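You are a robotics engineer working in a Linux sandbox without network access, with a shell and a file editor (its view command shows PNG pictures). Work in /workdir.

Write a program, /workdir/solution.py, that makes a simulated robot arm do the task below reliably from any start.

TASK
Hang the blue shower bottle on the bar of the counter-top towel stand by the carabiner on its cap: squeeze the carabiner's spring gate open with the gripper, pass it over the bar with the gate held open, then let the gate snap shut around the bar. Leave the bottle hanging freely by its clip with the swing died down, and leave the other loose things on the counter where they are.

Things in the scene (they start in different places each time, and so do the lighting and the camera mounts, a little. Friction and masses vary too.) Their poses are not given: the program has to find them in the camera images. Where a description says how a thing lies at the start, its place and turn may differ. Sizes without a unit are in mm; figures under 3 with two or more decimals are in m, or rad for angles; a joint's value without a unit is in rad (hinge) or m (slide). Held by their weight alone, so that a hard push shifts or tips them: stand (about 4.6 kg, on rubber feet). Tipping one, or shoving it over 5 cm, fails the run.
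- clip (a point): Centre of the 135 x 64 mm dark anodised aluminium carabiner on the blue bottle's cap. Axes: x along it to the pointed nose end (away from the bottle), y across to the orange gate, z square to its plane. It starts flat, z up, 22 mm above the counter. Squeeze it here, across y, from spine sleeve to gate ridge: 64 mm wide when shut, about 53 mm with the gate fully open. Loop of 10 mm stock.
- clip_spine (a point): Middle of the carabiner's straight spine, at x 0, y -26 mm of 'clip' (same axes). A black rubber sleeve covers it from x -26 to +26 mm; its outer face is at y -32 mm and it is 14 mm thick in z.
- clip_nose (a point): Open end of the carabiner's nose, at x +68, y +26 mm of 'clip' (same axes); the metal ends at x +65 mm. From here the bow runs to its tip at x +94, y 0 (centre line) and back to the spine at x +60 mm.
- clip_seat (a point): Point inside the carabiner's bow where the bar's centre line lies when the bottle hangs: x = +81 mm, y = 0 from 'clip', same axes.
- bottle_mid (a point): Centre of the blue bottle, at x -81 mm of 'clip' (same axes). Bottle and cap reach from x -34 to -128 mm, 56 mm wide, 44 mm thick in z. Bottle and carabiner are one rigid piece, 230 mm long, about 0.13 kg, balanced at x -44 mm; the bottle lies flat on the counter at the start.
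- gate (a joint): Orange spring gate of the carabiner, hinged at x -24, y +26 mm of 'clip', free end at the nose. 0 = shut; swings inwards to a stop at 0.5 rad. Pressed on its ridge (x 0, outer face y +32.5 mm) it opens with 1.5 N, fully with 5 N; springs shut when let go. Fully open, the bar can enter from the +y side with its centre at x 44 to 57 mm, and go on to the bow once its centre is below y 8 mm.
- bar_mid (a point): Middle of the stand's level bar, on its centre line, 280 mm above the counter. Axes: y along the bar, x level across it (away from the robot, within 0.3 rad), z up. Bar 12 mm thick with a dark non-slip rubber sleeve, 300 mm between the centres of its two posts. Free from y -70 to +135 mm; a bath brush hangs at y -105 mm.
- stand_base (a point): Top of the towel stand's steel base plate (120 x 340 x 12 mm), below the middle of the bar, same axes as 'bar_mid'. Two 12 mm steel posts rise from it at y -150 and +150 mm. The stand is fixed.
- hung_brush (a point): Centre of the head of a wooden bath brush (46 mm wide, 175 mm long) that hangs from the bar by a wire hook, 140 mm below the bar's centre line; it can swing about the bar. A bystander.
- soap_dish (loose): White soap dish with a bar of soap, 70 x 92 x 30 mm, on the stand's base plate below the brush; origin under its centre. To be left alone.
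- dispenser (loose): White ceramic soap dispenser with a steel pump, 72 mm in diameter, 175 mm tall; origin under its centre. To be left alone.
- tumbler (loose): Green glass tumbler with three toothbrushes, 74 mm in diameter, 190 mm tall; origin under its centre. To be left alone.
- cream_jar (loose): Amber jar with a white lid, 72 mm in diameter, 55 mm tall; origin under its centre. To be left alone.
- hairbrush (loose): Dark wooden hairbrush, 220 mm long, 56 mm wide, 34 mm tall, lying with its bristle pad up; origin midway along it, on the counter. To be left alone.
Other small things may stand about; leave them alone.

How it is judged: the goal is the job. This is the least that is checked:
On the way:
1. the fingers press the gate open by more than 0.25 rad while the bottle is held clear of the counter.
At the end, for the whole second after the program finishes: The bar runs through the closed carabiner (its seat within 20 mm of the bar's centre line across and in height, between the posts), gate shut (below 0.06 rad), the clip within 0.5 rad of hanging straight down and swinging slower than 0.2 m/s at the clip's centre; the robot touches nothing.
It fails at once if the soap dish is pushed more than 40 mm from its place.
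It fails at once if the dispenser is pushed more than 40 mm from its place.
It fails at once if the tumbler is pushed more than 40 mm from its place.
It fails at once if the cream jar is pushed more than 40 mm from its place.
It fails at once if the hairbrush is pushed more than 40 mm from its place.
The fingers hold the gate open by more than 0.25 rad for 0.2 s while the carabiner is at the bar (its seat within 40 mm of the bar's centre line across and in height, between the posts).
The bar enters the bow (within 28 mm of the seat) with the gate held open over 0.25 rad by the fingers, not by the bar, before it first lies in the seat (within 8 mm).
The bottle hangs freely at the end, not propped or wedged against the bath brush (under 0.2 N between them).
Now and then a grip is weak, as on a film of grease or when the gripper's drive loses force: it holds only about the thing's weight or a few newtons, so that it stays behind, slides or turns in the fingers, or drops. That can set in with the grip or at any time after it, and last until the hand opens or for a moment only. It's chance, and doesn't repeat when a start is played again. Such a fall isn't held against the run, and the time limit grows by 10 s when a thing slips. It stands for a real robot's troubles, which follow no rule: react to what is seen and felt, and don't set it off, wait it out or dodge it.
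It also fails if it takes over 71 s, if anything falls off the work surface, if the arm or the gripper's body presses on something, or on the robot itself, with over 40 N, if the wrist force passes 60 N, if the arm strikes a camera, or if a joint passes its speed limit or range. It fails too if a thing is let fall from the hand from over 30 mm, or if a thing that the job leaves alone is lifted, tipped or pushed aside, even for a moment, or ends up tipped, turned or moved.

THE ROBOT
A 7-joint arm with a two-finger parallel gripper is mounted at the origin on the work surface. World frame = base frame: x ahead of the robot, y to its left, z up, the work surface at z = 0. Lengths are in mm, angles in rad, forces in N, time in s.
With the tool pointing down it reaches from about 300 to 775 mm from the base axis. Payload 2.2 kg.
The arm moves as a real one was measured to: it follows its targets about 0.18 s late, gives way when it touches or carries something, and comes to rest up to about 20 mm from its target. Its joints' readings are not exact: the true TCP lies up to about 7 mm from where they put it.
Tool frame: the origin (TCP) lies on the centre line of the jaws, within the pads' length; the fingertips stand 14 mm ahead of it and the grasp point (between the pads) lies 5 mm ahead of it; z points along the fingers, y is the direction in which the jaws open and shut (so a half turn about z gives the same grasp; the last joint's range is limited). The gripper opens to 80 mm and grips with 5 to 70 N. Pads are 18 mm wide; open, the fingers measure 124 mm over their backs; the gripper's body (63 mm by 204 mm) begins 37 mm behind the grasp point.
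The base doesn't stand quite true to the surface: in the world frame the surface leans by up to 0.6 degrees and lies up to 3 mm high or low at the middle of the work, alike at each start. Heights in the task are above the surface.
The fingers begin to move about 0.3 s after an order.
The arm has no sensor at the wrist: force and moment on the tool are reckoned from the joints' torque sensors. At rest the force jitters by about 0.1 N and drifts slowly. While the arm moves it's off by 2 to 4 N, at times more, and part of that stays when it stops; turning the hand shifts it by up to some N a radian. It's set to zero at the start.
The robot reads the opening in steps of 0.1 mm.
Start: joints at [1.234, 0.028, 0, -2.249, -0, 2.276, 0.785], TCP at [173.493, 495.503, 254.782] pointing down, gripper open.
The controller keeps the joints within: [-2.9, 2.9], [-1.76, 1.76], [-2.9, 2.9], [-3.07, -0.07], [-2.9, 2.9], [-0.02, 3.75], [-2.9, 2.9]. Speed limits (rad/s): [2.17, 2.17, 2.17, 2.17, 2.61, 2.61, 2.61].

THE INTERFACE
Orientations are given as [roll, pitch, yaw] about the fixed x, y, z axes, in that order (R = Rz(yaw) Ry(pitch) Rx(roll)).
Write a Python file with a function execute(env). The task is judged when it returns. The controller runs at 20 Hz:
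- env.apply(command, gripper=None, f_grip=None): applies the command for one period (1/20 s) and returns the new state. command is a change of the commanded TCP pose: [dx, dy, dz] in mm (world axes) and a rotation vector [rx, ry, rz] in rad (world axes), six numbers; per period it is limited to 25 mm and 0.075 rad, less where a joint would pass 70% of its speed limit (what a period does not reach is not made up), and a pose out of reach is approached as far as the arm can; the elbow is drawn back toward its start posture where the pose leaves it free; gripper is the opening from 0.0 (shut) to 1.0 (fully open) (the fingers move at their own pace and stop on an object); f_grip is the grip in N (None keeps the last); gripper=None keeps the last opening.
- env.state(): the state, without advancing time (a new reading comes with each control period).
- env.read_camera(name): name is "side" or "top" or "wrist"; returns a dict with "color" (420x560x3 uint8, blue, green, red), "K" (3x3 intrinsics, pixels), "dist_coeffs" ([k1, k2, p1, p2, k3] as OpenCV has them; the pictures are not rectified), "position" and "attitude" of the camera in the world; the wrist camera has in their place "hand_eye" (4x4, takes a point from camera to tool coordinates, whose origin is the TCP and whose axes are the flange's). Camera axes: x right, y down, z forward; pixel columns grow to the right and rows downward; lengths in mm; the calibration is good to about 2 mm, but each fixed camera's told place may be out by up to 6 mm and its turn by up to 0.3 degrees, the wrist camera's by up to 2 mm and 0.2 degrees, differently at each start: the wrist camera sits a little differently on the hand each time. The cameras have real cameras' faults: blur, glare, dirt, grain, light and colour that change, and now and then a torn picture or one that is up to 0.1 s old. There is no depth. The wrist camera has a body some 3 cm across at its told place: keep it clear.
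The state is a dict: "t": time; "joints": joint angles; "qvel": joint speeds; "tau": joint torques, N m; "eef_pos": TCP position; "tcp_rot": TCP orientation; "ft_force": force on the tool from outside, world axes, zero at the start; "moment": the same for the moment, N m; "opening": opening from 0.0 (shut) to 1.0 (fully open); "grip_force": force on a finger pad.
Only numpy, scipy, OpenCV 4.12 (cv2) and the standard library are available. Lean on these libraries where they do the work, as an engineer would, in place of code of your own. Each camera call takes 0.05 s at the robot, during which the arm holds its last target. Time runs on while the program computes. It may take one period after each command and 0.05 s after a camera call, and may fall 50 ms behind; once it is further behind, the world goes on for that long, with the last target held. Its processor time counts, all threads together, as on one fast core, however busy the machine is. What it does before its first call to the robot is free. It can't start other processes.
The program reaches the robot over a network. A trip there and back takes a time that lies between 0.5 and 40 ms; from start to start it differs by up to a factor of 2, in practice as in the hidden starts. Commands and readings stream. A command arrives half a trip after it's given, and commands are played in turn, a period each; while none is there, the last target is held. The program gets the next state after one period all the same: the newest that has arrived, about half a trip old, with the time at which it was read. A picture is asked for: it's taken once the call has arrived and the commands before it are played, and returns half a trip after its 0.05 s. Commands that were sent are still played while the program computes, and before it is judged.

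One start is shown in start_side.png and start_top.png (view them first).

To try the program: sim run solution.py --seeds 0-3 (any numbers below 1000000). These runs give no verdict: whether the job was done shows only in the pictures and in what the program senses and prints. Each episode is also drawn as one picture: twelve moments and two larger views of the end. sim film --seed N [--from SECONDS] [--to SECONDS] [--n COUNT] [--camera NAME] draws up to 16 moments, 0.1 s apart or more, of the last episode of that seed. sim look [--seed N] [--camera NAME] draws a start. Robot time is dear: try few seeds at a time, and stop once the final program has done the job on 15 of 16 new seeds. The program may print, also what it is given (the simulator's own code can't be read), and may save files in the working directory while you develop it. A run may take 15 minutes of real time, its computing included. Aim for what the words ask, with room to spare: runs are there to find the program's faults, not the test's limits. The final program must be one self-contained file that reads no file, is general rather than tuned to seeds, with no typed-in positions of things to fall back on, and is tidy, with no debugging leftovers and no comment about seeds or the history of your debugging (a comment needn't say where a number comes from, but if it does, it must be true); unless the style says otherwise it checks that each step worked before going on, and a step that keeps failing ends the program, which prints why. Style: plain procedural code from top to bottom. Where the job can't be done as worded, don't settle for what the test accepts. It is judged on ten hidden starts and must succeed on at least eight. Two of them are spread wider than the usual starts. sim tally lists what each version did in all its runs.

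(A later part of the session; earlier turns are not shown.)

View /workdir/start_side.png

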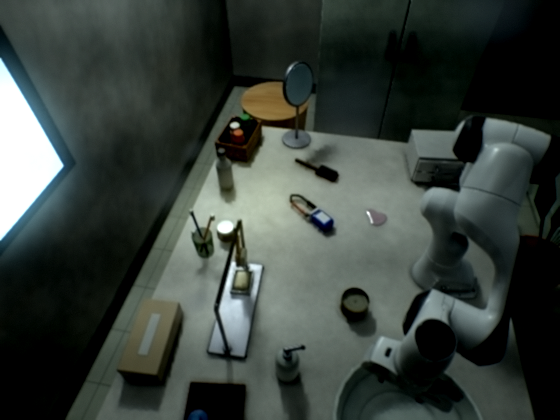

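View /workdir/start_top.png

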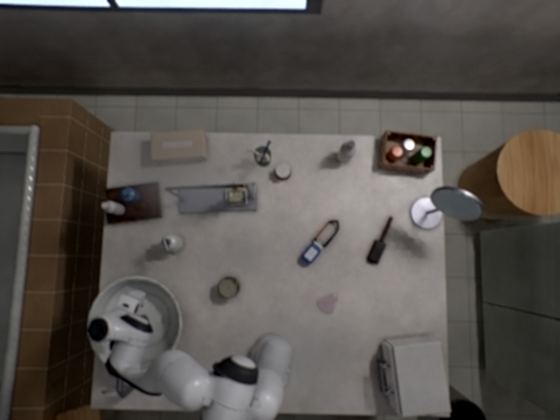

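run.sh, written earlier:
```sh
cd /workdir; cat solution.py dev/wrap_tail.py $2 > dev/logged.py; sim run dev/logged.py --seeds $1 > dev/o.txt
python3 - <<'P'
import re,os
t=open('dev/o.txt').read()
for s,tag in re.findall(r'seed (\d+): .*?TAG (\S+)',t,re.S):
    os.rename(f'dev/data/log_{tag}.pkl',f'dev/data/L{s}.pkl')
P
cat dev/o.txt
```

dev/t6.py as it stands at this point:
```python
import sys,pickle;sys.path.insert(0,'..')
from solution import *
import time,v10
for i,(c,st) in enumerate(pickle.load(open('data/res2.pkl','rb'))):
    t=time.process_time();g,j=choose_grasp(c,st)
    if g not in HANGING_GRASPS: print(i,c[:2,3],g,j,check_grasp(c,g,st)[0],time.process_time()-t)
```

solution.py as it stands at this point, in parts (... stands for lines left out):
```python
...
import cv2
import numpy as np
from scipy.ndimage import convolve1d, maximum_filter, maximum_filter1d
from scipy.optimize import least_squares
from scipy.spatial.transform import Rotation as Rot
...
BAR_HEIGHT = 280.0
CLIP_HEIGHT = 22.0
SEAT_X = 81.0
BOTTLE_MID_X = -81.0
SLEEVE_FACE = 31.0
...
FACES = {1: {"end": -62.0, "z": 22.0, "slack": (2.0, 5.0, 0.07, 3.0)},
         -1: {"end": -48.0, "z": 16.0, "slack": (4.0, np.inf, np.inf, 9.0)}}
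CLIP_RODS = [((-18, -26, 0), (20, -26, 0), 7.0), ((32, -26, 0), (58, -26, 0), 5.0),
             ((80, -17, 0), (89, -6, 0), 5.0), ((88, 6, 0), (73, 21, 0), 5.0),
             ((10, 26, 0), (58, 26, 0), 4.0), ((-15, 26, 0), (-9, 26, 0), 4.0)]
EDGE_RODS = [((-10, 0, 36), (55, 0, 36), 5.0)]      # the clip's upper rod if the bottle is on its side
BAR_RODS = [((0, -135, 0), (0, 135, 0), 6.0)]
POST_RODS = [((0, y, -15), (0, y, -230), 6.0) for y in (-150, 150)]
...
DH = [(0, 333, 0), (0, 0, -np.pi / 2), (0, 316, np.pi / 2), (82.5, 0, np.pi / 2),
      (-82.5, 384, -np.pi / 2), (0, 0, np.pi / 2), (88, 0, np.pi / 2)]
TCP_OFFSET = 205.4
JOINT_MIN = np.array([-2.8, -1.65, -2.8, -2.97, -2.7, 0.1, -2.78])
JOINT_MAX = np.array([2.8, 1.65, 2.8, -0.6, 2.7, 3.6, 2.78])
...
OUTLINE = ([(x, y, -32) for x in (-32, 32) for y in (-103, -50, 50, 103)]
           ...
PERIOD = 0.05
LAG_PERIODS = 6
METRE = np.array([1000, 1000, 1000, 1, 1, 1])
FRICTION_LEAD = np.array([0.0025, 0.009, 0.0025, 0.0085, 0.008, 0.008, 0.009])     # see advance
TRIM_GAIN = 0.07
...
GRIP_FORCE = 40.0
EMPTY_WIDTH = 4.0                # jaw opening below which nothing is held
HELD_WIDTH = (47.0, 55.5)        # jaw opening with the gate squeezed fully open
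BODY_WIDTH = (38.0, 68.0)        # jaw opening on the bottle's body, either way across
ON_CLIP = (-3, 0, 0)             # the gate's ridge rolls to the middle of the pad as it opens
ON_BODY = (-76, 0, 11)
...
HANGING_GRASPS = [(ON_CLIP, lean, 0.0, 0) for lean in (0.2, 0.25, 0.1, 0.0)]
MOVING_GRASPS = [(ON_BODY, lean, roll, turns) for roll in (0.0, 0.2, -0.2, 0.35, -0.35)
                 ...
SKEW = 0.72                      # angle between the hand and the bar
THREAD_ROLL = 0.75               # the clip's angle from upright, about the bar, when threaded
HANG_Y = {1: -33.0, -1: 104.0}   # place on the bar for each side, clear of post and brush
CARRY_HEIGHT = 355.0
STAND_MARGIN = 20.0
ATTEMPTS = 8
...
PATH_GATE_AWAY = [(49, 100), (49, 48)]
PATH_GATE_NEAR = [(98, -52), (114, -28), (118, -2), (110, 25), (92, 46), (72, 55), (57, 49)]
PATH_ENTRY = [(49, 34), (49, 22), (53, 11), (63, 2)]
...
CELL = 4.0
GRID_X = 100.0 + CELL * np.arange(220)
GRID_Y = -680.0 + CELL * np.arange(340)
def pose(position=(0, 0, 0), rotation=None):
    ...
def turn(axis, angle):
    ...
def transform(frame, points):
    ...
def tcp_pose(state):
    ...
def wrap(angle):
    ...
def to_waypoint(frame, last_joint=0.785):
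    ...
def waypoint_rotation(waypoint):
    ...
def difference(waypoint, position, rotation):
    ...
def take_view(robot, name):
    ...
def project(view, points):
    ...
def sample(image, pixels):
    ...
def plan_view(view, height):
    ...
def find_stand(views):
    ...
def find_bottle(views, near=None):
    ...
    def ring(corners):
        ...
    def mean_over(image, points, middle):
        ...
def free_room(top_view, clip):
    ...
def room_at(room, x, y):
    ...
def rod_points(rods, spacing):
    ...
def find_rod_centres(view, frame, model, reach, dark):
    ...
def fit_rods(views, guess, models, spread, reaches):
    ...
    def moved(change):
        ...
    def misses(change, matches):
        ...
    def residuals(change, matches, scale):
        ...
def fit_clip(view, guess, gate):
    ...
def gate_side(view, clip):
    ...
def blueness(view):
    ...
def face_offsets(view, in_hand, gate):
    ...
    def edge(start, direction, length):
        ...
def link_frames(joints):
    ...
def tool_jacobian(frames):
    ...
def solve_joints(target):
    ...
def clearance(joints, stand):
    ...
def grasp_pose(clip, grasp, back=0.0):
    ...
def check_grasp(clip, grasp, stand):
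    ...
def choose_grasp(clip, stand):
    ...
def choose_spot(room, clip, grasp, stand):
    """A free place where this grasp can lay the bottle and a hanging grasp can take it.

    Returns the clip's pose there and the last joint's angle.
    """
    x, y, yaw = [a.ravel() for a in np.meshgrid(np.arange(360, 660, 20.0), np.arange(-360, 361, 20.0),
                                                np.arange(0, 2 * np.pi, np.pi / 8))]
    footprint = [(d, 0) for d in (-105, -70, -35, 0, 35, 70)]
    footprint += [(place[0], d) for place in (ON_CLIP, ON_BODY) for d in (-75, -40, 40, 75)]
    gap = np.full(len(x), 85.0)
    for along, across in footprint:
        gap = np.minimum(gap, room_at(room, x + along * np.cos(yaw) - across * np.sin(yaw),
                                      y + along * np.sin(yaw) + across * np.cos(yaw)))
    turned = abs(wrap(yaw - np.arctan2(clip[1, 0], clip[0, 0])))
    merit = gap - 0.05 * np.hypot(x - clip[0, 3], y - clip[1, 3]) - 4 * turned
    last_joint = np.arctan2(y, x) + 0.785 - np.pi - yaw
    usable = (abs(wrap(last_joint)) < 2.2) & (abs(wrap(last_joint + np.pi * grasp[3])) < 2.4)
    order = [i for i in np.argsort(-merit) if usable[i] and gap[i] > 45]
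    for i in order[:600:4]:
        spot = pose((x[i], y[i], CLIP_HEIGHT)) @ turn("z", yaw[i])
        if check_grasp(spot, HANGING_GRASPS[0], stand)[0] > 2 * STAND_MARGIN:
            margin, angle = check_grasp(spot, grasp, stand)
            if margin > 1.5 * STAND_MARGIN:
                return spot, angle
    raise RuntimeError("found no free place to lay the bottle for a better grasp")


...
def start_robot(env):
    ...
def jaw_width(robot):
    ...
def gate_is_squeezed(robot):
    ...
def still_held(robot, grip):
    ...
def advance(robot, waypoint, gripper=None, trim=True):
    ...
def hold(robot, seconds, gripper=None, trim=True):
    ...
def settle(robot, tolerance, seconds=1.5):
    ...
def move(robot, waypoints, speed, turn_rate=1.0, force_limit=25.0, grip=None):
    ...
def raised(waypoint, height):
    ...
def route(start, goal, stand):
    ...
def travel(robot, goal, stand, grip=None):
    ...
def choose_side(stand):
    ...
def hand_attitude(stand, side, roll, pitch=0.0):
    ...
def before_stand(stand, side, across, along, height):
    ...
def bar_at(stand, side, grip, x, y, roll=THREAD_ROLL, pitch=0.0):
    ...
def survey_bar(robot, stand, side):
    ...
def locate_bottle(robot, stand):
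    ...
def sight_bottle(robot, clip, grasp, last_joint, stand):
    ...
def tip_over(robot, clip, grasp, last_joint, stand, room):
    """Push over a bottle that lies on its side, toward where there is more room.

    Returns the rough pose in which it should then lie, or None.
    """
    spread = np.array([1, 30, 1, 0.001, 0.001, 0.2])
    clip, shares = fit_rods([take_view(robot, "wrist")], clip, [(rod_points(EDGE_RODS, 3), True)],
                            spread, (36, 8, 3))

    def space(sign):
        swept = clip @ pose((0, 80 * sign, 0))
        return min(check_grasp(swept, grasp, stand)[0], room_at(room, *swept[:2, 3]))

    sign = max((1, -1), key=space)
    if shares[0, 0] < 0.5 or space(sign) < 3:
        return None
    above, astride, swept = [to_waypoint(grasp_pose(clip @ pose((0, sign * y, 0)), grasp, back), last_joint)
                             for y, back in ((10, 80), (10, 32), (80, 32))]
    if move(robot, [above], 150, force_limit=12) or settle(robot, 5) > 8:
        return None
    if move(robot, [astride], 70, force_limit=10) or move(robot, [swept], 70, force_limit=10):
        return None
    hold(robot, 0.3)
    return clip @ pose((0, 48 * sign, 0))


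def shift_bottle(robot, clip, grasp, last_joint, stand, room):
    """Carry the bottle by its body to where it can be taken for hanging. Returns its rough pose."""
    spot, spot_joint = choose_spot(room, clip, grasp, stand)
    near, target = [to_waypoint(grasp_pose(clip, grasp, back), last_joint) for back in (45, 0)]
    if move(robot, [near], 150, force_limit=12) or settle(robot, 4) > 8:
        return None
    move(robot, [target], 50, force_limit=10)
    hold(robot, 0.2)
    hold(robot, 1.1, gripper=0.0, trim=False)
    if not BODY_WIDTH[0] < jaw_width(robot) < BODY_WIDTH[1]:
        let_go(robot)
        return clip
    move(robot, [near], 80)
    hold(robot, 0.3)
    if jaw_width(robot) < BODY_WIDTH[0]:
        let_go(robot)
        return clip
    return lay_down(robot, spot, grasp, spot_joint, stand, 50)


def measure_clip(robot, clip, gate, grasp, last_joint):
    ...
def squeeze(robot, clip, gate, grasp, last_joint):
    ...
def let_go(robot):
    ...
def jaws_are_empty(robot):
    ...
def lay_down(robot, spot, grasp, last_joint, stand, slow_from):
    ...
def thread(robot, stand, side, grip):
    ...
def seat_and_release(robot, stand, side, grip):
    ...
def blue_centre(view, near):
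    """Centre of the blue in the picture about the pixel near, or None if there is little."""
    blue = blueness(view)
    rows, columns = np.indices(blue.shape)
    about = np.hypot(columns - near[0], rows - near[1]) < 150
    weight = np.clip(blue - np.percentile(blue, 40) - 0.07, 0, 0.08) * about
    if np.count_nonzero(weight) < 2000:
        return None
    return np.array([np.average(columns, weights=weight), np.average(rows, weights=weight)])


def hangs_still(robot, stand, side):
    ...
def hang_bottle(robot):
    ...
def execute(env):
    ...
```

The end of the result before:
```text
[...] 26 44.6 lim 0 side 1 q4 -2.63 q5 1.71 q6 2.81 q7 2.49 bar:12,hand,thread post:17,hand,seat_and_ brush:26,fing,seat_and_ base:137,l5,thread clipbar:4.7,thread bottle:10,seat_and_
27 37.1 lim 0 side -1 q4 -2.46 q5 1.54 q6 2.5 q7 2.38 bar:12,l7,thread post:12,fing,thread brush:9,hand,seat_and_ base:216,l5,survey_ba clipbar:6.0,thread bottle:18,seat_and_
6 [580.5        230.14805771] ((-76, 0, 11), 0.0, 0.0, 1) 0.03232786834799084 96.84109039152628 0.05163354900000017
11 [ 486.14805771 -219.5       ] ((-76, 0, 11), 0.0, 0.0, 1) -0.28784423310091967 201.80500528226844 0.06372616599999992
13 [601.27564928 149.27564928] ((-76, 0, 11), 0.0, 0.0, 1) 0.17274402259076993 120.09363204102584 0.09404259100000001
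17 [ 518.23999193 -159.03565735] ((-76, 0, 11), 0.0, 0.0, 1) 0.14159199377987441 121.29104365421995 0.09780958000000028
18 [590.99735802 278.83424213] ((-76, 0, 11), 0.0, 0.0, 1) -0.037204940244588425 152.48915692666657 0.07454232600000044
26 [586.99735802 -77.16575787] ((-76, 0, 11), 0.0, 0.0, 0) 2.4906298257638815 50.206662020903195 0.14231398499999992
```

```bash
cd /workdir && bash dev/run.sh 6,26 | grep -v "settle\|fit_rods"; bash dev/run.sh 2,3,8,23 dev/drop_tail.py | grep -v "settle"
```

```text
seed 6: ran (62.22 s, 0.55 s of it while the program computed)
  peaks (forces smoothed over 0.04 s; joint_speed as a share of its limit): {'wrist_N': 7.13, 'joint_speed': 0.6}
  printed:
    0.3 find_stand [0.93, [466.38, -163.28, 280.0, 0.0, 0.0, 0.09]]
    0.4 find_bottle [0.79, [580.5, 230.15, 22.0, 0.0, 0.0, 1.05]]
    9.7 survey_bar [459.9, -171.21, 280.69, -0.0, 0.01, 0.08]
    9.7 choose_grasp [[[-76, 0, 11], 0.0, 0.0, 1], 0.03]
    15.5 find_bottle [0.68, [584.5, 222.15, 22.0, 0.0, 0.0, 1.05]]
    15.5 sight_bottle [[586.02, 224.69, 32.45, 0.0, 0.0, 1.03], 1]
    laying the bottle elsewhere for a better grasp
    15.5 choose_spot [[520.0, 240.0, 22.0, 0.0, 0.0, -1.18], 2.53]
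    26.8 lay_down [520.0, 240.0, 22.0, 0.0, 0.0, -1.18]
    26.8 shift_bottle [520.0, 240.0, 22.0, 0.0, 0.0, -1.18]
    26.8 choose_grasp [[[-3, 0, 0], 0.2, 0.0, 0], -1.15]
    32.4 find_bottle [0.76, [528.0, 228.0, 22.0, 0.0, 0.0, -1.18]]
    32.5 sight_bottle [[527.47, 226.4, 30.71, 0.0, -0.0, -1.15], 1]
    34.1 measure_clip [526.91, 227.94, 31.3, 0.0, 0.0, -1.15]
    38.3 squeeze {'clip': [3.59, 5.73, 6.42, -3.14, 0.2, -3.13], 'gate': 1, 'lean': 0.2, 'face': [0.0, 0.1, 0.0, 36.8]}
    39.3 still_held True
    45.6 still_held True
    49.7 still_held True
    51.5 thread True
    55.9 seat_and_release None
    60.9 hangs_still True
    the bottle hangs on the bar
    TAG 443.66
seed 26: ran (50.34 s, 0.74 s of it while the program computed)
  peaks (forces smoothed over 0.04 s; joint_speed as a share of its limit): {'wrist_N': 7.18, 'joint_speed': 0.47}
  printed:
    0.4 find_stand [0.84, [494.44, 202.99, 280.0, 0.0, 0.0, 0.24]]
    0.6 find_bottle [0.71, [587.0, -77.17, 22.0, 0.0, 0.0, 1.18]]
    7.1 survey_bar [504.96, 200.02, 293.04, 0.0, -0.01, 0.23]
    7.1 choose_grasp [[[-76, 0, 11], 0.0, 0.0, 0], 2.49]
    13.3 find_bottle [0.88, [595.0, -81.17, 22.0, 0.0, 0.0, 1.18]]
    13.4 sight_bottle [[595.55, -82.59, 27.8, 0.0, -0.0, 1.19], 1]
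    laying the bottle elsewhere for a better grasp
    13.4 choose_spot [[560.0, -160.0, 22.0, 0.0, 0.0, 1.57], 1.96]
    23.4 lay_down [560.0, -160.0, 22.0, 0.0, 0.0, 1.57]
    23.4 shift_bottle [560.0, -160.0, 22.0, 0.0, 0.0, 1.57]
    23.4 choose_grasp [[[-3, 0, 0], 0.2, 0.0, 0], 2.51]
    27.0 find_bottle [0.76, [560.0, -164.0, 22.0, 0.0, 0.0, 1.57]]
    27.0 sight_bottle [[560.32, -158.07, 29.36, 0.0, 0.0, 1.59], 1]
    28.8 measure_clip [560.18, -155.94, 29.14, 0.0, -0.0, 1.59]
    32.8 squeeze {'clip': [0.05, 4.95, 5.05, -3.14, 0.2, -3.13], 'gate': 1, 'lean': 0.2, 'face': [0.0, 0.05, 0.0, 36.3]}
    33.9 still_held True
    39.6 still_held True
    41.5 still_held True
    43.2 thread True
    47.7 seat_and_release None
    49.0 hangs_still True
    the bottle hangs on the bar
    TAG 443.16
seed 6 drawn, picture: /workdir/pics/film_58_6.png
seed 26 drawn, picture: /workdir/pics/film_58_26.png
2 run
seed 2: ran (69.8 s, 0.9 s of it while the program computed)
  peaks (forces smoothed over 0.04 s; joint_speed as a share of its limit): {'wrist_N': 5.44, 'joint_speed': 0.7}
  printed:
    0.3 find_stand [1.02, [569.89, 197.75, 280.0, 0.0, 0.0, -0.15]]
    0.4 find_bottle [0.74, [621.31, -144.26, 22.0, 0.0, 0.0, -0.92]]
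    6.7 fit_rods [[569.36, 197.61, 292.1, 0.01, -0.0, -0.14], [[0.96, 1.0, 1.0], [0.84, 0.78, 0.7]]]
    6.7 survey_bar [569.36, 197.61, 292.1, 0.01, -0.0, -0.14]
    6.7 choose_grasp [[[-3, 0, 0], 0.2, 0.0, 0], -1.81]
    10.8 find_bottle [0.88, [617.31, -156.26, 22.0, 0.0, 0.0, -0.92]]
    10.9 fit_rods [[618.88, -159.61, 28.39, 0.0, 0.0, -0.93], 1.0]
    10.9 sight_bottle [[618.88, -159.61, 28.39, 0.0, 0.0, -0.93], 1]
    12.5 fit_rods [[618.87, -158.75, 27.61, 0.01, 0.0, -0.93], 0.96]
    12.5 measure_clip [618.87, -158.75, 27.61, 0.01, 0.0, -0.93]
    16.8 squeeze {'clip': [3.55, 5.94, 5.93, -3.14, 0.2, -3.11], 'gate': 1, 'lean': 0.2, 'face': [0.0, 0.2, 0.0, 36.0]}
    17.8 still_held True
    21.0 still_held False
    21.0 move grip
    21.0 thread False
    the bottle slipped out; looking for it
    24.9 find_bottle [0.61, [238.57, 16.31, 22.0, 0.0, 0.0, 1.44]]
    24.9 locate_bottle [238.57, 16.31, 22.0, 0.0, 0.0, 1.44]
    25.0 choose_grasp [[[-76, 0, 11], 0.0, 0.35, 0], 2.33]
    29.2 find_bottle [0.81, [230.57, 12.31, 22.0, 0.0, 0.0, 1.44]]
    29.2 fit_rods [[232.69, 11.66, 25.95, 0.01, -0.0, 1.44], 1.0]
    29.2 sight_bottle [[232.69, 11.66, 25.95, 0.01, -0.0, 1.44], 1]
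    laying the bottle elsewhere for a better grasp
    29.4 choose_spot [[360.0, -160.0, 22.0, 0.0, 0.0, -2.36], 1.48]
    41.2 lay_down [360.0, -160.0, 22.0, 0.0, 0.0, -2.36]
    41.2 shift_bottle [360.0, -160.0, 22.0, 0.0, 0.0, -2.36]
    41.2 choose_grasp [[[-3, 0, 0], 0.2, 0.0, 0], -1.42]
    44.9 find_bottle [0.85, [364.0, -160.0, 22.0, 0.0, 0.0, -2.36]]
    45.0 fit_rods [[358.3, -165.48, 26.81, 0.0, -0.0, -2.36], 0.98]
    45.0 sight_bottle [[358.3, -165.48, 26.81, 0.0, -0.0, -2.36], 1]
    46.8 fit_rods [[359.81, -163.39, 27.12, 0.0, 0.0, -2.37], 0.95]
    46.8 measure_clip [359.81, -163.39, 27.12, 0.0, 0.0, -2.37]
    51.8 squeeze {'clip': [1.25, 5.77, 5.86, -3.14, 0.2, -3.14], 'gate': 1, 'lean': 0.2, 'face': [0.0, 0.0, 0.0, 36.4]}
    52.8 still_held True
    57.7 still_held True
    59.7 still_held True
    61.5 thread True
    66.0 seat_and_release None
    68.4 hangs_still True
    the bottle hangs on the bar
    TAG 418.04
seed 3: ran (32.42 s, 0.7 s of it while the program computed)
  peaks (forces smoothed over 0.04 s; joint_speed as a share of its limit): {'wrist_N': 3.12, 'joint_speed': 0.45}
  printed:
    0.4 find_stand [0.99, [555.4, -155.44, 280.0, 0.0, 0.0, 0.15]]
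    0.5 find_bottle [0.79, [456.0, 191.0, 22.0, 0.0, 0.0, -1.57]]
    9.2 fit_rods [[551.95, -158.93, 279.14, -0.0, 0.01, 0.15], [[0.98, 1.0, 1.0], [1.0, 1.0, 0.93]]]
    9.2 survey_bar [551.95, -158.93, 279.14, -0.0, 0.01, 0.15]
    9.2 choose_grasp [[[-3, 0, 0], 0.2, 0.0, 0], -1.04]
    14.6 find_bottle [0.8, [456.0, 191.0, 22.0, 0.0, 0.0, -1.57]]
    14.6 fit_rods [[460.79, 188.33, 31.11, 0.0, 0.0, -1.49], 1.0]
    14.6 sight_bottle [[460.79, 188.33, 31.11, 0.0, 0.0, -1.49], 1]
    16.2 fit_rods [[460.96, 189.07, 31.16, 0.0, 0.01, -1.49], 0.96]
    16.2 measure_clip [460.96, 189.07, 31.16, 0.0, 0.01, -1.49]
    20.0 squeeze {'clip': [2.84, 5.72, 5.03, -3.14, 0.2, -3.13], 'gate': 1, 'lean': 0.2, 'face': [0.0, 0.05, 0.0, 36.1]}
    21.0 still_held True
    25.6 still_held False
    25.6 move grip
    25.6 thread False
    the bottle slipped out; looking for it
    31.0 find_bottle [0.45, [127.74, -45.31, 22.0, 0.0, 0.0, -2.49]]
    31.0 locate_bottle [127.74, -45.31, 22.0, 0.0, 0.0, -2.49]
    stopped: the bottle lies where the hand can't get at it
    TAG 431.07
seed 8: stopped at 71.00 s: out of time (71.0 s, 1.02 s of it while the program computed)
  peaks (forces smoothed over 0.04 s; joint_speed as a share of its limit): {'wrist_N': 3.04, 'joint_speed': 0.63}
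  printed:
    0.3 find_stand [0.96, [452.75, 345.24, 280.0, 0.0, 0.0, 0.27]]
    0.4 find_bottle [0.64, [526.69, -147.74, 22.0, 0.0, 0.0, 2.23]]
    6.9 fit_rods [[459.47, 349.89, 293.6, 0.01, -0.01, 0.28], [[0.98, 1.0, 1.0], [0.9, 0.93, 0.81]]]
    6.9 survey_bar [459.47, 349.89, 293.6, 0.01, -0.01, 0.28]
    6.9 choose_grasp [[[-3, 0, 0], 0.2, 0.0, 0], 1.95]
    12.2 find_bottle [0.77, [530.69, -147.74, 22.0, 0.0, 0.0, 2.23]]
    12.2 fit_rods [[528.76, -145.08, 29.38, 0.0, 0.0, 2.27], 1.0]
    12.2 sight_bottle [[528.76, -145.08, 29.38, 0.0, 0.0, 2.27], 1]
    13.8 fit_rods [[528.57, -142.69, 29.0, 0.01, 0.01, 2.27], 0.96]
    13.8 measure_clip [528.57, -142.69, 29.0, 0.01, 0.01, 2.27]
    18.1 squeeze {'clip': [-1.07, 5.31, 4.12, 3.14, 0.2, 3.12], 'gate': 1, 'lean': 0.2, 'face': [0.0, 0.0, 0.0, 37.0]}
    19.1 still_held True
    21.4 still_held False
    21.4 move grip
    21.4 thread False
    the bottle slipped out; looking for it
    25.3 find_bottle [0.48, [503.0, 166.83, 22.0, 0.0, 0.0, 1.18]]
    25.3 locate_bottle [503.0, 166.83, 22.0, 0.0, 0.0, 1.18]
    25.4 choose_grasp [[[-76, 0, 11], 0.0, 0.2, 1], -0.39]
    28.3 find_bottle [0.62, [508.5, 154.15, 22.0, 0.0, 0.0, 1.05]]
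    28.3 fit_rods [[500.89, 159.51, 24.65, 0.0, 0.0, 1.01], 0.47]
    28.4 find_bottle [0.61, [508.5, 154.15, 22.0, 0.0, 0.0, 1.05]]
    28.5 fit_rods [[498.82, 158.05, 18.83, -0.0, 0.0, 1.01], 0.53]
    28.5 sight_bottle [[508.5, 154.15, 22.0, 0.0, 0.0, 1.05], None]
    laying the bottle elsewhere for a better grasp
    28.5 choose_spot [[420.0, -160.0, 22.0, 0.0, 0.0, 1.57], -1.12]
    39.3 lay_down [420.0, -160.0, 22.0, 0.0, 0.0, 1.57]
    39.3 shift_bottle [420.0, -160.0, 22.0, 0.0, 0.0, 1.57]
    39.3 choose_grasp [[[-3, 0, 0], 0.2, 0.0, 0], 2.78]
    44.4 find_bottle [0.47, [409.43, -152.69, 22.0, 0.0, 0.0, 1.7]]
    44.4 fit_rods [[397.83, -135.27, 28.26, 0.0, -0.01, 1.36], 0.29]
    44.5 find_bottle [0.49, [409.43, -152.69, 22.0, 0.0, 0.0, 1.7]]
    44.5 fit_rods [[405.27, -135.53, 28.85, -0.0, -0.01, 1.52], 0.36]
    44.5 sight_bottle [[409.43, -152.69, 22.0, 0.0, 0.0, 1.7], None]
    the bottle seems to lie on its side; tipping it over
    44.6 fit_rods [[424.83, -150.67, 22.0, 0.0, -0.0, 1.51], 1.0]
    48.6 tip_over [472.74, -153.68, 22.0, 0.0, -0.0, 1.51]
    48.6 choose_grasp [[[-3, 0, 0], 0.2, 0.0, 0], 2.71]
    50.4 find_bottle [0.23, [488.48, -163.06, 22.0, 0.0, 0.0, 0.98]]
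    50.5 find_bottle [0.23, [488.48, -163.06, 22.0, 0.0, 0.0, 0.98]]
    50.5 sight_bottle [None, None]
    the bottle isn't where it was expected; looking for it
    54.4 find_bottle [0.46, [461.28, -166.72, 22.0, 0.0, 0.0, 0.79]]
    54.4 locate_bottle [461.28, -166.72, 22.0, 0.0, 0.0, 0.79]
    54.4 choose_grasp [[[-76, 0, 11], 0.0, 0.0, 0], 2.65]
    59.0 find_bottle [0.51, [480.26, -154.69, 22.0, 0.0, 0.0, 0.65]]
    59.1 fit_rods [[483.37, -157.02, 22.26, 0.0, 0.0, 0.92], 0.35]
    59.1 find_bottle [0.51, [480.26, -154.69, 22.0, 0.0, 0.0, 0.65]]
    59.2 fit_rods [[485.31, -148.97, 29.17, 0.0, -0.0, 0.84], 0.33]
    59.2 sight_bottle [[480.26, -154.69, 22.0, 0.0, 0.0, 0.65], None]
    laying the bottle elsewhere for a better grasp
    59.2 choose_spot [[440.0, -180.0, 22.0, 0.0, 0.0, 1.57], 1.83]
    69.4 lay_down [440.0, -180.0, 22.0, 0.0, 0.0, 1.57]
    69.4 shift_bottle [440.0, -180.0, 22.0, 0.0, 0.0, 1.57]
    69.4 choose_grasp [[[-3, 0, 0], 0.2, 0.0, 0], 2.67]
    TAG 438.50
seed 23: ran (61.99 s, 0.7 s of it while the program computed)
  peaks (forces smoothed over 0.04 s; joint_speed as a share of its limit): {'wrist_N': 8.43, 'joint_speed': 0.57}
  printed:
    0.3 find_stand [0.9, [641.08, 186.99, 280.0, 0.0, 0.0, -0.15]]
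    0.4 find_bottle [0.75, [474.15, -244.5, 22.0, 0.0, 0.0, -0.52]]
    7.5 fit_rods [[648.33, 193.69, 291.99, 0.01, -0.01, -0.12], [[1.0, 1.0, 1.0], [0.7, 0.81, 0.41]]]
    7.5 survey_bar [648.33, 193.69, 291.99, 0.01, -0.01, -0.12]
    7.5 choose_grasp [[[-3, 0, 0], 0.2, 0.0, 0], -2.32]
    11.9 find_bottle [0.84, [470.15, -256.5, 22.0, 0.0, 0.0, -0.52]]
    11.9 fit_rods [[480.75, -258.7, 27.31, 0.0, -0.0, -0.47], 1.0]
    11.9 sight_bottle [[480.75, -258.7, 27.31, 0.0, -0.0, -0.47], 1]
    13.5 fit_rods [[480.89, -256.41, 29.19, 0.01, -0.0, -0.47], 0.95]
    13.5 measure_clip [480.89, -256.41, 29.19, 0.01, -0.0, -0.47]
    17.1 squeeze {'clip': [1.17, 6.01, 5.94, -3.14, 0.2, -3.11], 'gate': 1, 'lean': 0.2, 'face': [0.05, -0.31, -0.01, 37.1]}
    18.2 still_held True
    22.2 still_held True
    24.6 still_held False
    25.6 thread False
    the bottle slipped out; looking for it
    29.3 find_bottle [0.58, [405.17, 45.0, 22.0, 0.0, 0.0, -2.75]]
    29.3 locate_bottle [405.17, 45.0, 22.0, 0.0, 0.0, -2.75]
    29.3 choose_grasp [[[-3, 0, 0], 0.2, 0.0, 0], 0.85]
    31.8 find_bottle [0.48, [425.76, 71.04, 22.0, 0.0, 0.0, -2.88]]
    31.8 fit_rods [[416.8, 73.27, 24.69, 0.0, -0.0, -2.7], 0.33]
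    31.9 find_bottle [0.48, [425.76, 71.04, 22.0, 0.0, 0.0, -2.88]]
    31.9 fit_rods [[415.74, 72.13, 25.13, 0.0, -0.0, -2.7], 0.33]
    31.9 sight_bottle [[425.76, 71.04, 22.0, 0.0, 0.0, -2.88], None]
    the bottle seems to lie on its side; tipping it over
    32.0 fit_rods [[429.89, 55.65, 22.0, -0.0, 0.0, -2.72], 0.77]
    37.2 tip_over [449.64, 11.9, 22.0, -0.0, 0.0, -2.72]
    37.2 choose_grasp [[[-3, 0, 0], 0.1, 0.0, 0], 0.06]
    39.7 find_bottle [0.95, [448.79, -14.07, 22.0, 0.0, 0.0, -2.46]]
    39.7 fit_rods [[447.15, -18.0, 28.34, 0.0, 0.0, -2.44], 1.0]
    39.7 sight_bottle [[447.15, -18.0, 28.34, 0.0, 0.0, -2.44], 1]
    41.2 fit_rods [[446.92, -16.07, 28.47, 0.01, 0.01, -2.44], 0.95]
    41.2 measure_clip [446.92, -16.07, 28.47, 0.01, 0.01, -2.44]
    45.1 squeeze {'clip': [-0.7, 5.2, 3.42, 3.14, 0.1, 3.12], 'gate': 1, 'lean': 0.1, 'face': [0.05, -0.46, -0.01, 38.8]}
    46.1 still_held True
    51.1 still_held True
    52.9 still_held True
    54.6 thread True
    59.0 seat_and_release None
    60.7 hangs_still True
    the bottle hangs on the bar
    TAG 429.40
seed 2 drawn, picture: /workdir/pics/film_62_2.png
seed 3 drawn, picture: /workdir/pics/film_62_3.png
seed 8 drawn, picture: /workdir/pics/film_62_8.png
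seed 23 drawn, picture: /workdir/pics/film_62_23.png
4 run
```

```bash
cd /workdir && sim film --seed 8 --from 45.5 --to 49.5 --n 12 --camera wrist; sim film --seed 6 --from 52.5 --to 61 --n 16 --camera wrist; cd dev; cat > t7.py <<'E'
import sys,pickle;sys.path.insert(0,'..')
from solution import *
np.set_printoptions(precision=0,suppress=True,linewidth=200)
for s in sys.argv[1:]:
    L=pickle.load(open(f'data/L{s}.pkl','rb'))
    st=[r for t,n,r in L['calls'] if n=='survey_bar'][0];side=choose_side(st)
    mid=transform(st,(0,HANG_Y[side],BOTTLE_MID_X-SEAT_X));T=[]
    for ph,state,v in L['views']:
        if ph=='hangs_still':
            e=project(v,mid);c=blue_centre(v,e);T.append(c-e if c is not None else (np.nan,)*2)
    if T:print(s,side,np.linalg.norm(mid-v['frame'][:3,3]).round());print(np.array(T).T)
E
python3 t7.py 6 26 2 23 1 9 17 19 20
```

```text
picture: /workdir/pics/part_3_8.png
picture: /workdir/pics/part_4_6.png
6 -1 206.0
[[ 5.  3.  8.  4.  8.  6.  4.  8.  8.  8.  4.  8.  7.  8.  7.  4.  7.  5.  7.  8.  7.  9.  7.  8.]
 [10. 17.  5. 18.  2. 11. 17.  3.  4.  3. 18.  2.  8.  2.  8. 18.  8. 14.  9.  2.  8.  2.  9.  3.]]
26 1 206.0
[[-19. -19. -19. -19. -19. -19.]
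 [-12. -12. -11. -12. -12. -11.]]
2 1 206.0
[[ -3.  -3.  -3.  -3.  -3.  -3.]
 [-11. -11. -10. -10. -10. -10.]]
23 1 208.0
[[ -2.  -2.  -3.  -3.  -3.  -3.]
 [-21. -21. -20. -20. -20. -20.]]
1 -1 205.0
[[ 9.  8.  9.  9.  9.  9.]
 [-8. -8. -7. -9. -8. -8.]]
9 -1 204.0
[[  9.   9.  10.   9.   9.   9.]
 [-10.  -9.  -9.  -9.  -9.  -9.]]
17 1 207.0
[[-19. -19. -19. -19. -19. -19.]
 [-24. -24. -24. -24. -24. -24.]]
19 -1 211.0
[[ 4.  4.  4.  4.  4.  4.]
 [-8. -9. -9. -9. -9. -9.]]
20 -1 212.0
[[ -1.   2.   5.   3.   2.   2.]
 [-13. -13. -13. -13. -13. -13.]]
```

View /workdir/pics/part_3_8.png

View /workdir/pics/part_4_6.png

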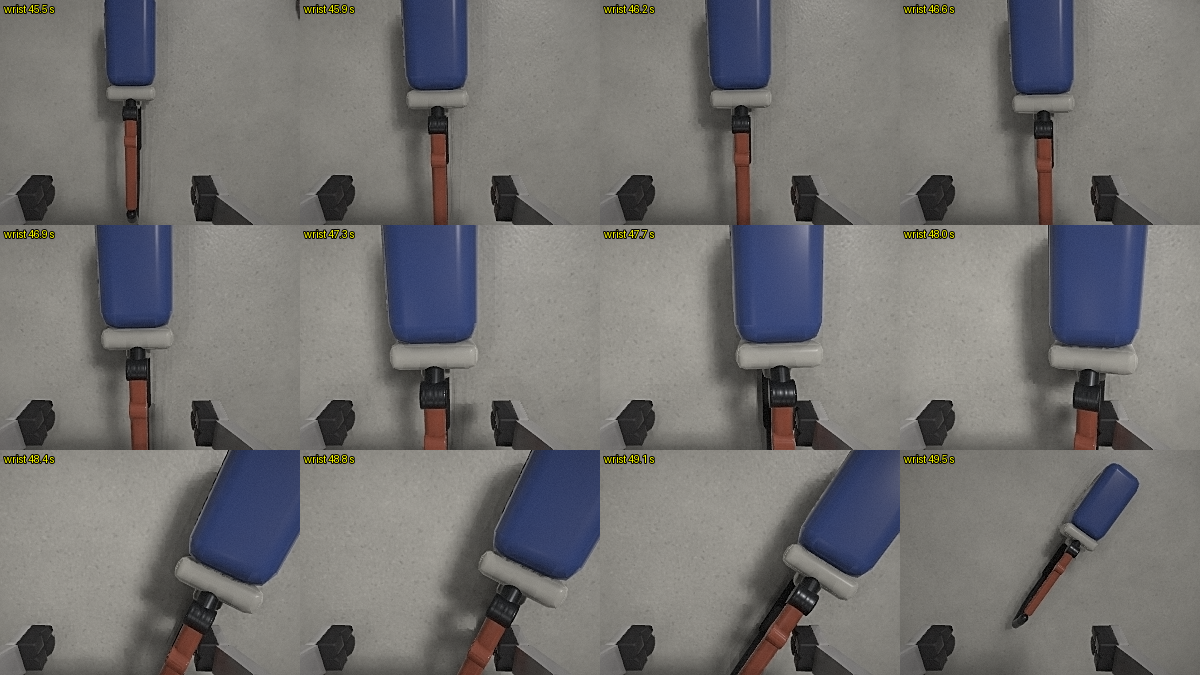

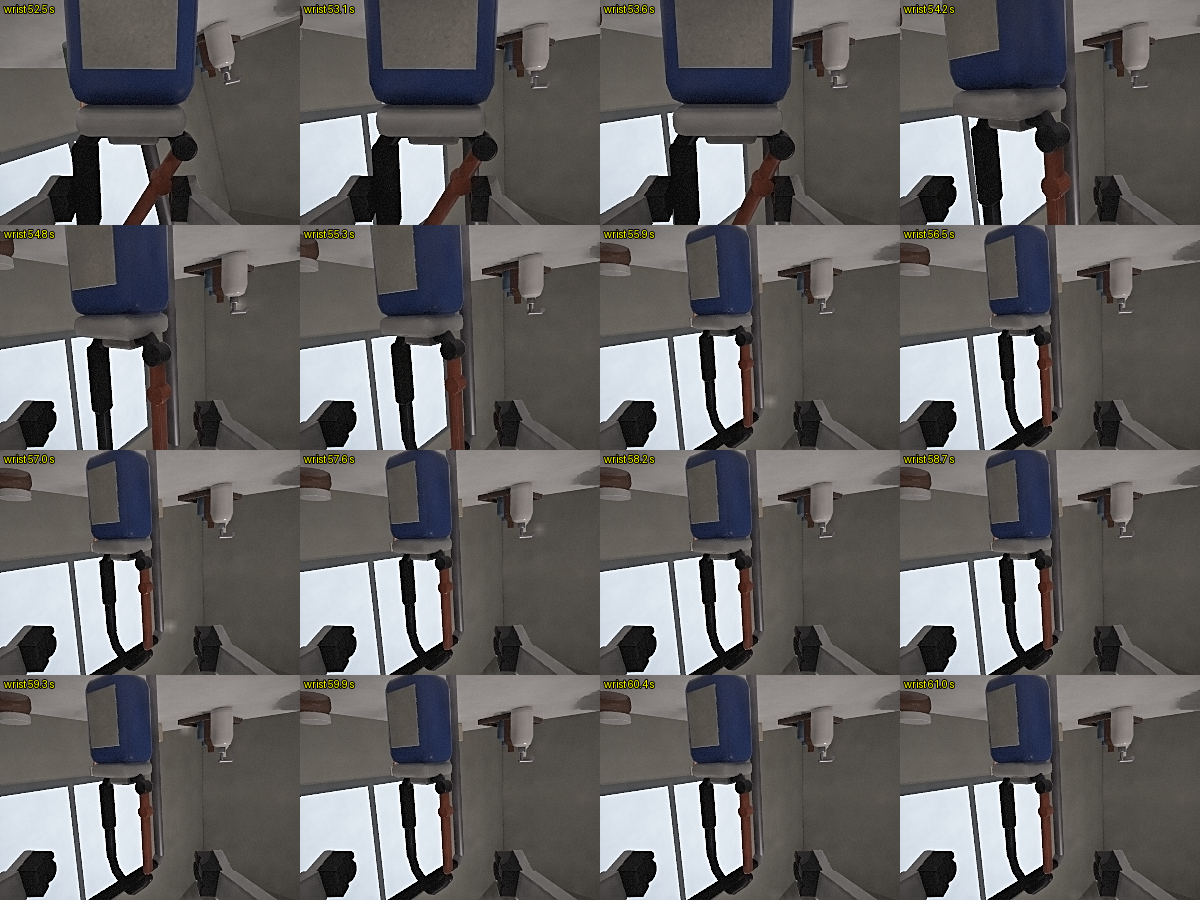

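```bash
cd /workdir && python3 - <<'E'
s=open('solution.py').read()
def rep(a,b,n=1):
    global s
    assert s.count(a)==n,(a,s.count(a))
    s=s.replace(a,b)
rep('''    above, astride, swept = [to_waypoint(grasp_pose(clip @ pose((0, sign * y, 0)), grasp, back), last_joint)
                             for y, back in ((10, 80), (10, 32), (80, 32))]
    if move(robot, [above], 150, force_limit=12) or settle(robot, 5) > 8:
        return None
    if move(robot, [astride], 70, force_limit=10) or move(robot, [swept], 70, force_limit=10):
        return None
''','''    # The finger rises as it pushes: the pad's friction then helps to tip the bottle.
    path = [to_waypoint(grasp_pose(clip @ pose((-10, sign * y, 0)), grasp, back), last_joint)
            for y, back in ((5, 70), (5, 20), (31, 20), (82, 48))]
    if move(robot, path[:1], 150, force_limit=12) or settle(robot, 5) > 8:
        return None
    if move(robot, path[1:], 80, force_limit=10):
        return None
''')
rep('''    weight = np.clip(blue - np.percentile(blue, 40) - 0.07, 0, 0.08) * about
''','''    ground, peak = np.percentile(blue[about], (30, 97))
    weight = np.clip(blue - max(ground + 0.07, (ground + peak) / 2), 0, 0.08) * about
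''')
rep('''    about = np.hypot(columns - near[0], rows - near[1]) < 150
''','''    about = np.hypot(columns - np.clip(near[0], 0, 559), rows - np.clip(near[1], 0, 419)) < 150
''')
rep("- 4 * turned","- 15 * turned")
rep('''        if check_grasp(spot, HANGING_GRASPS[0], stand)[0] > 2 * STAND_MARGIN:
''','''        margin, angle = check_grasp(spot, HANGING_GRASPS[0], stand)
        if margin > 2 * STAND_MARGIN and abs(angle) < 2.6:
''')
rep("hold(robot, 1.1, gripper=0.0","hold(robot, 1.0, gripper=0.0")
open('solution.py','w').write(s)
E
cd dev; python3 t7.py 6 26 2 23 1 9 17 19 20 7 11 16
cat > t8.py <<'E'
import sys,pickle;sys.path.insert(0,'..')
from solution import *
import time
R=pickle.load(open('data/res2.pkl','rb'))
for s in (6,26,11,17):
    L=pickle.load(open(f'data/L{s}.pkl','rb'))
    clip,st=R[s];room=free_room(L['views'][0][2],clip);g,j=choose_grasp(clip,st);t=time.process_time()
    sp,a=choose_spot(room,clip,g,st);print(s,clip[:2,3],np.arctan2(clip[1,0],clip[0,0]),j,sp[:2,3],np.arctan2(sp[1,0],sp[0,0]),a,choose_grasp(sp,st),time.process_time()-t)
# false positives of the hang check: the survey pictures have no bottle on the bar
for s in (1,2,3,6,7,8,9,11,16,17,19,20,23,26):
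    L=pickle.load(open(f'data/L{s}.pkl','rb'))
    st=[r for t,n,r in L['calls'] if n=='survey_bar'][0];side=choose_side(st);mid=transform(st,(0,HANG_Y[side],BOTTLE_MID_X-SEAT_X))
    print(s,[(lambda c,e:None if c is None else int(np.linalg.norm(c-e)))(blue_centre(v,project(v,mid)),project(v,mid)) for ph,_,v in L['views'] if ph=='survey_bar'],end=' ')
E
python3 t8.py
```

```text
6 -1 206.0
[[ 16.  15.  16.  16.  16.  16.  16.  16.  16.  16.  16.  16.  16.  16.  16.  16.  16.  16.  16.  16.  16.  16.  16.  16.]
 [-20. -20. -19. -20. -19. -19. -19. -19. -19. -19. -19. -18. -19. -18. -18. -18. -18. -18. -18. -17. -18. -17. -17. -17.]]
26 1 206.0
[[-20. -20. -20. -20. -20. -20.]
 [-14. -14. -14. -14. -14. -14.]]
2 1 206.0
[[-10. -10. -10. -10. -10. -10.]
 [-13. -13. -13. -12. -12. -12.]]
23 1 208.0
[[ -9. -10. -11. -10. -10. -11.]
 [-18. -18. -17. -17. -17. -17.]]
1 -1 205.0
[[10. 10. 10. 10. 10. 10.]
 [-4. -2. -2. -5. -6. -6.]]
9 -1 204.0
[[  8.   8.   9.   9.   9.   9.]
 [-10. -10.  -9.  -9.  -9.  -9.]]
17 1 207.0
[[-22. -21. -21. -22. -22. -22.]
 [-23. -23. -23. -23. -23. -23.]]
19 -1 211.0
[[ 5.  5.  4.  4.  5.  4.]
 [-6. -7. -7. -7. -8. -7.]]
20 -1 212.0
[[  1.   3.   7.   4.   3.   4.]
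 [-13. -13. -12. -13. -13. -13.]]
7 -1 227.0
[[22. 18. 15. 18. 20. 19. 18. 18. 18.]
 [ 2.  2.  2.  2.  2.  2.  2.  2.  2.]]
11 1 218.0
[[-22. -22. -22. -21. -21. -21.]
 [-19. -19. -19. -19. -19. -19.]]
16 -1 207.0
[[10. 10. 10. 10. 10. 10.]
 [-8. -8. -7. -7. -8. -7.]]
6 [580.5        230.14805771] 1.0471975511965976 0.03232786834799084 [520. 260.] 0.0 1.3151508965986558 (((-3, 0, 0), 0.2, 0.0, 0), np.float64(-2.011617352438082)) 0.13609428400000012
26 [586.99735802 -77.16575787] 1.1780972450961724 2.4906298257638815 [ 540. -140.] 1.5707963267948963 1.9756888139388327 (((-3, 0, 0), 0.2, 0.0, 0), np.float64(2.571690957541086)) 0.157615469
11 [ 486.14805771 -219.5       ] 0.5235987755982988 -0.28784423310091967 [ 480. -200.] 1.5707963267948963 -1.3072322507078056 (((-3, 0, 0), 0.2, 0.0, 0), np.float64(2.5409494718973704)) 0.14383456900000002
17 [ 518.23999193 -159.03565735] 0.26179938779914946 0.14159199377987441 [ 640. -280.] 1.5707963267948963 -1.29302720324351 (((-3, 0, 0), 0.2, 0.0, 0), np.float64(2.2195471060259573)) 0.2740106840000003
1 [None, None, 70] 2 [None, 74, 52] 3 [None, None, None] 6 [None, None, 52] 7 [None, 44, 34] 8 [None, None, 40] 9 [None, None, None] 11 [None, None, None] 16 [None, None, 36] 17 [None, None, None] 19 [None, None, None] 20 [None, None, 50] 23 [None, 56, 82] 26 [None, None, 24]
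```

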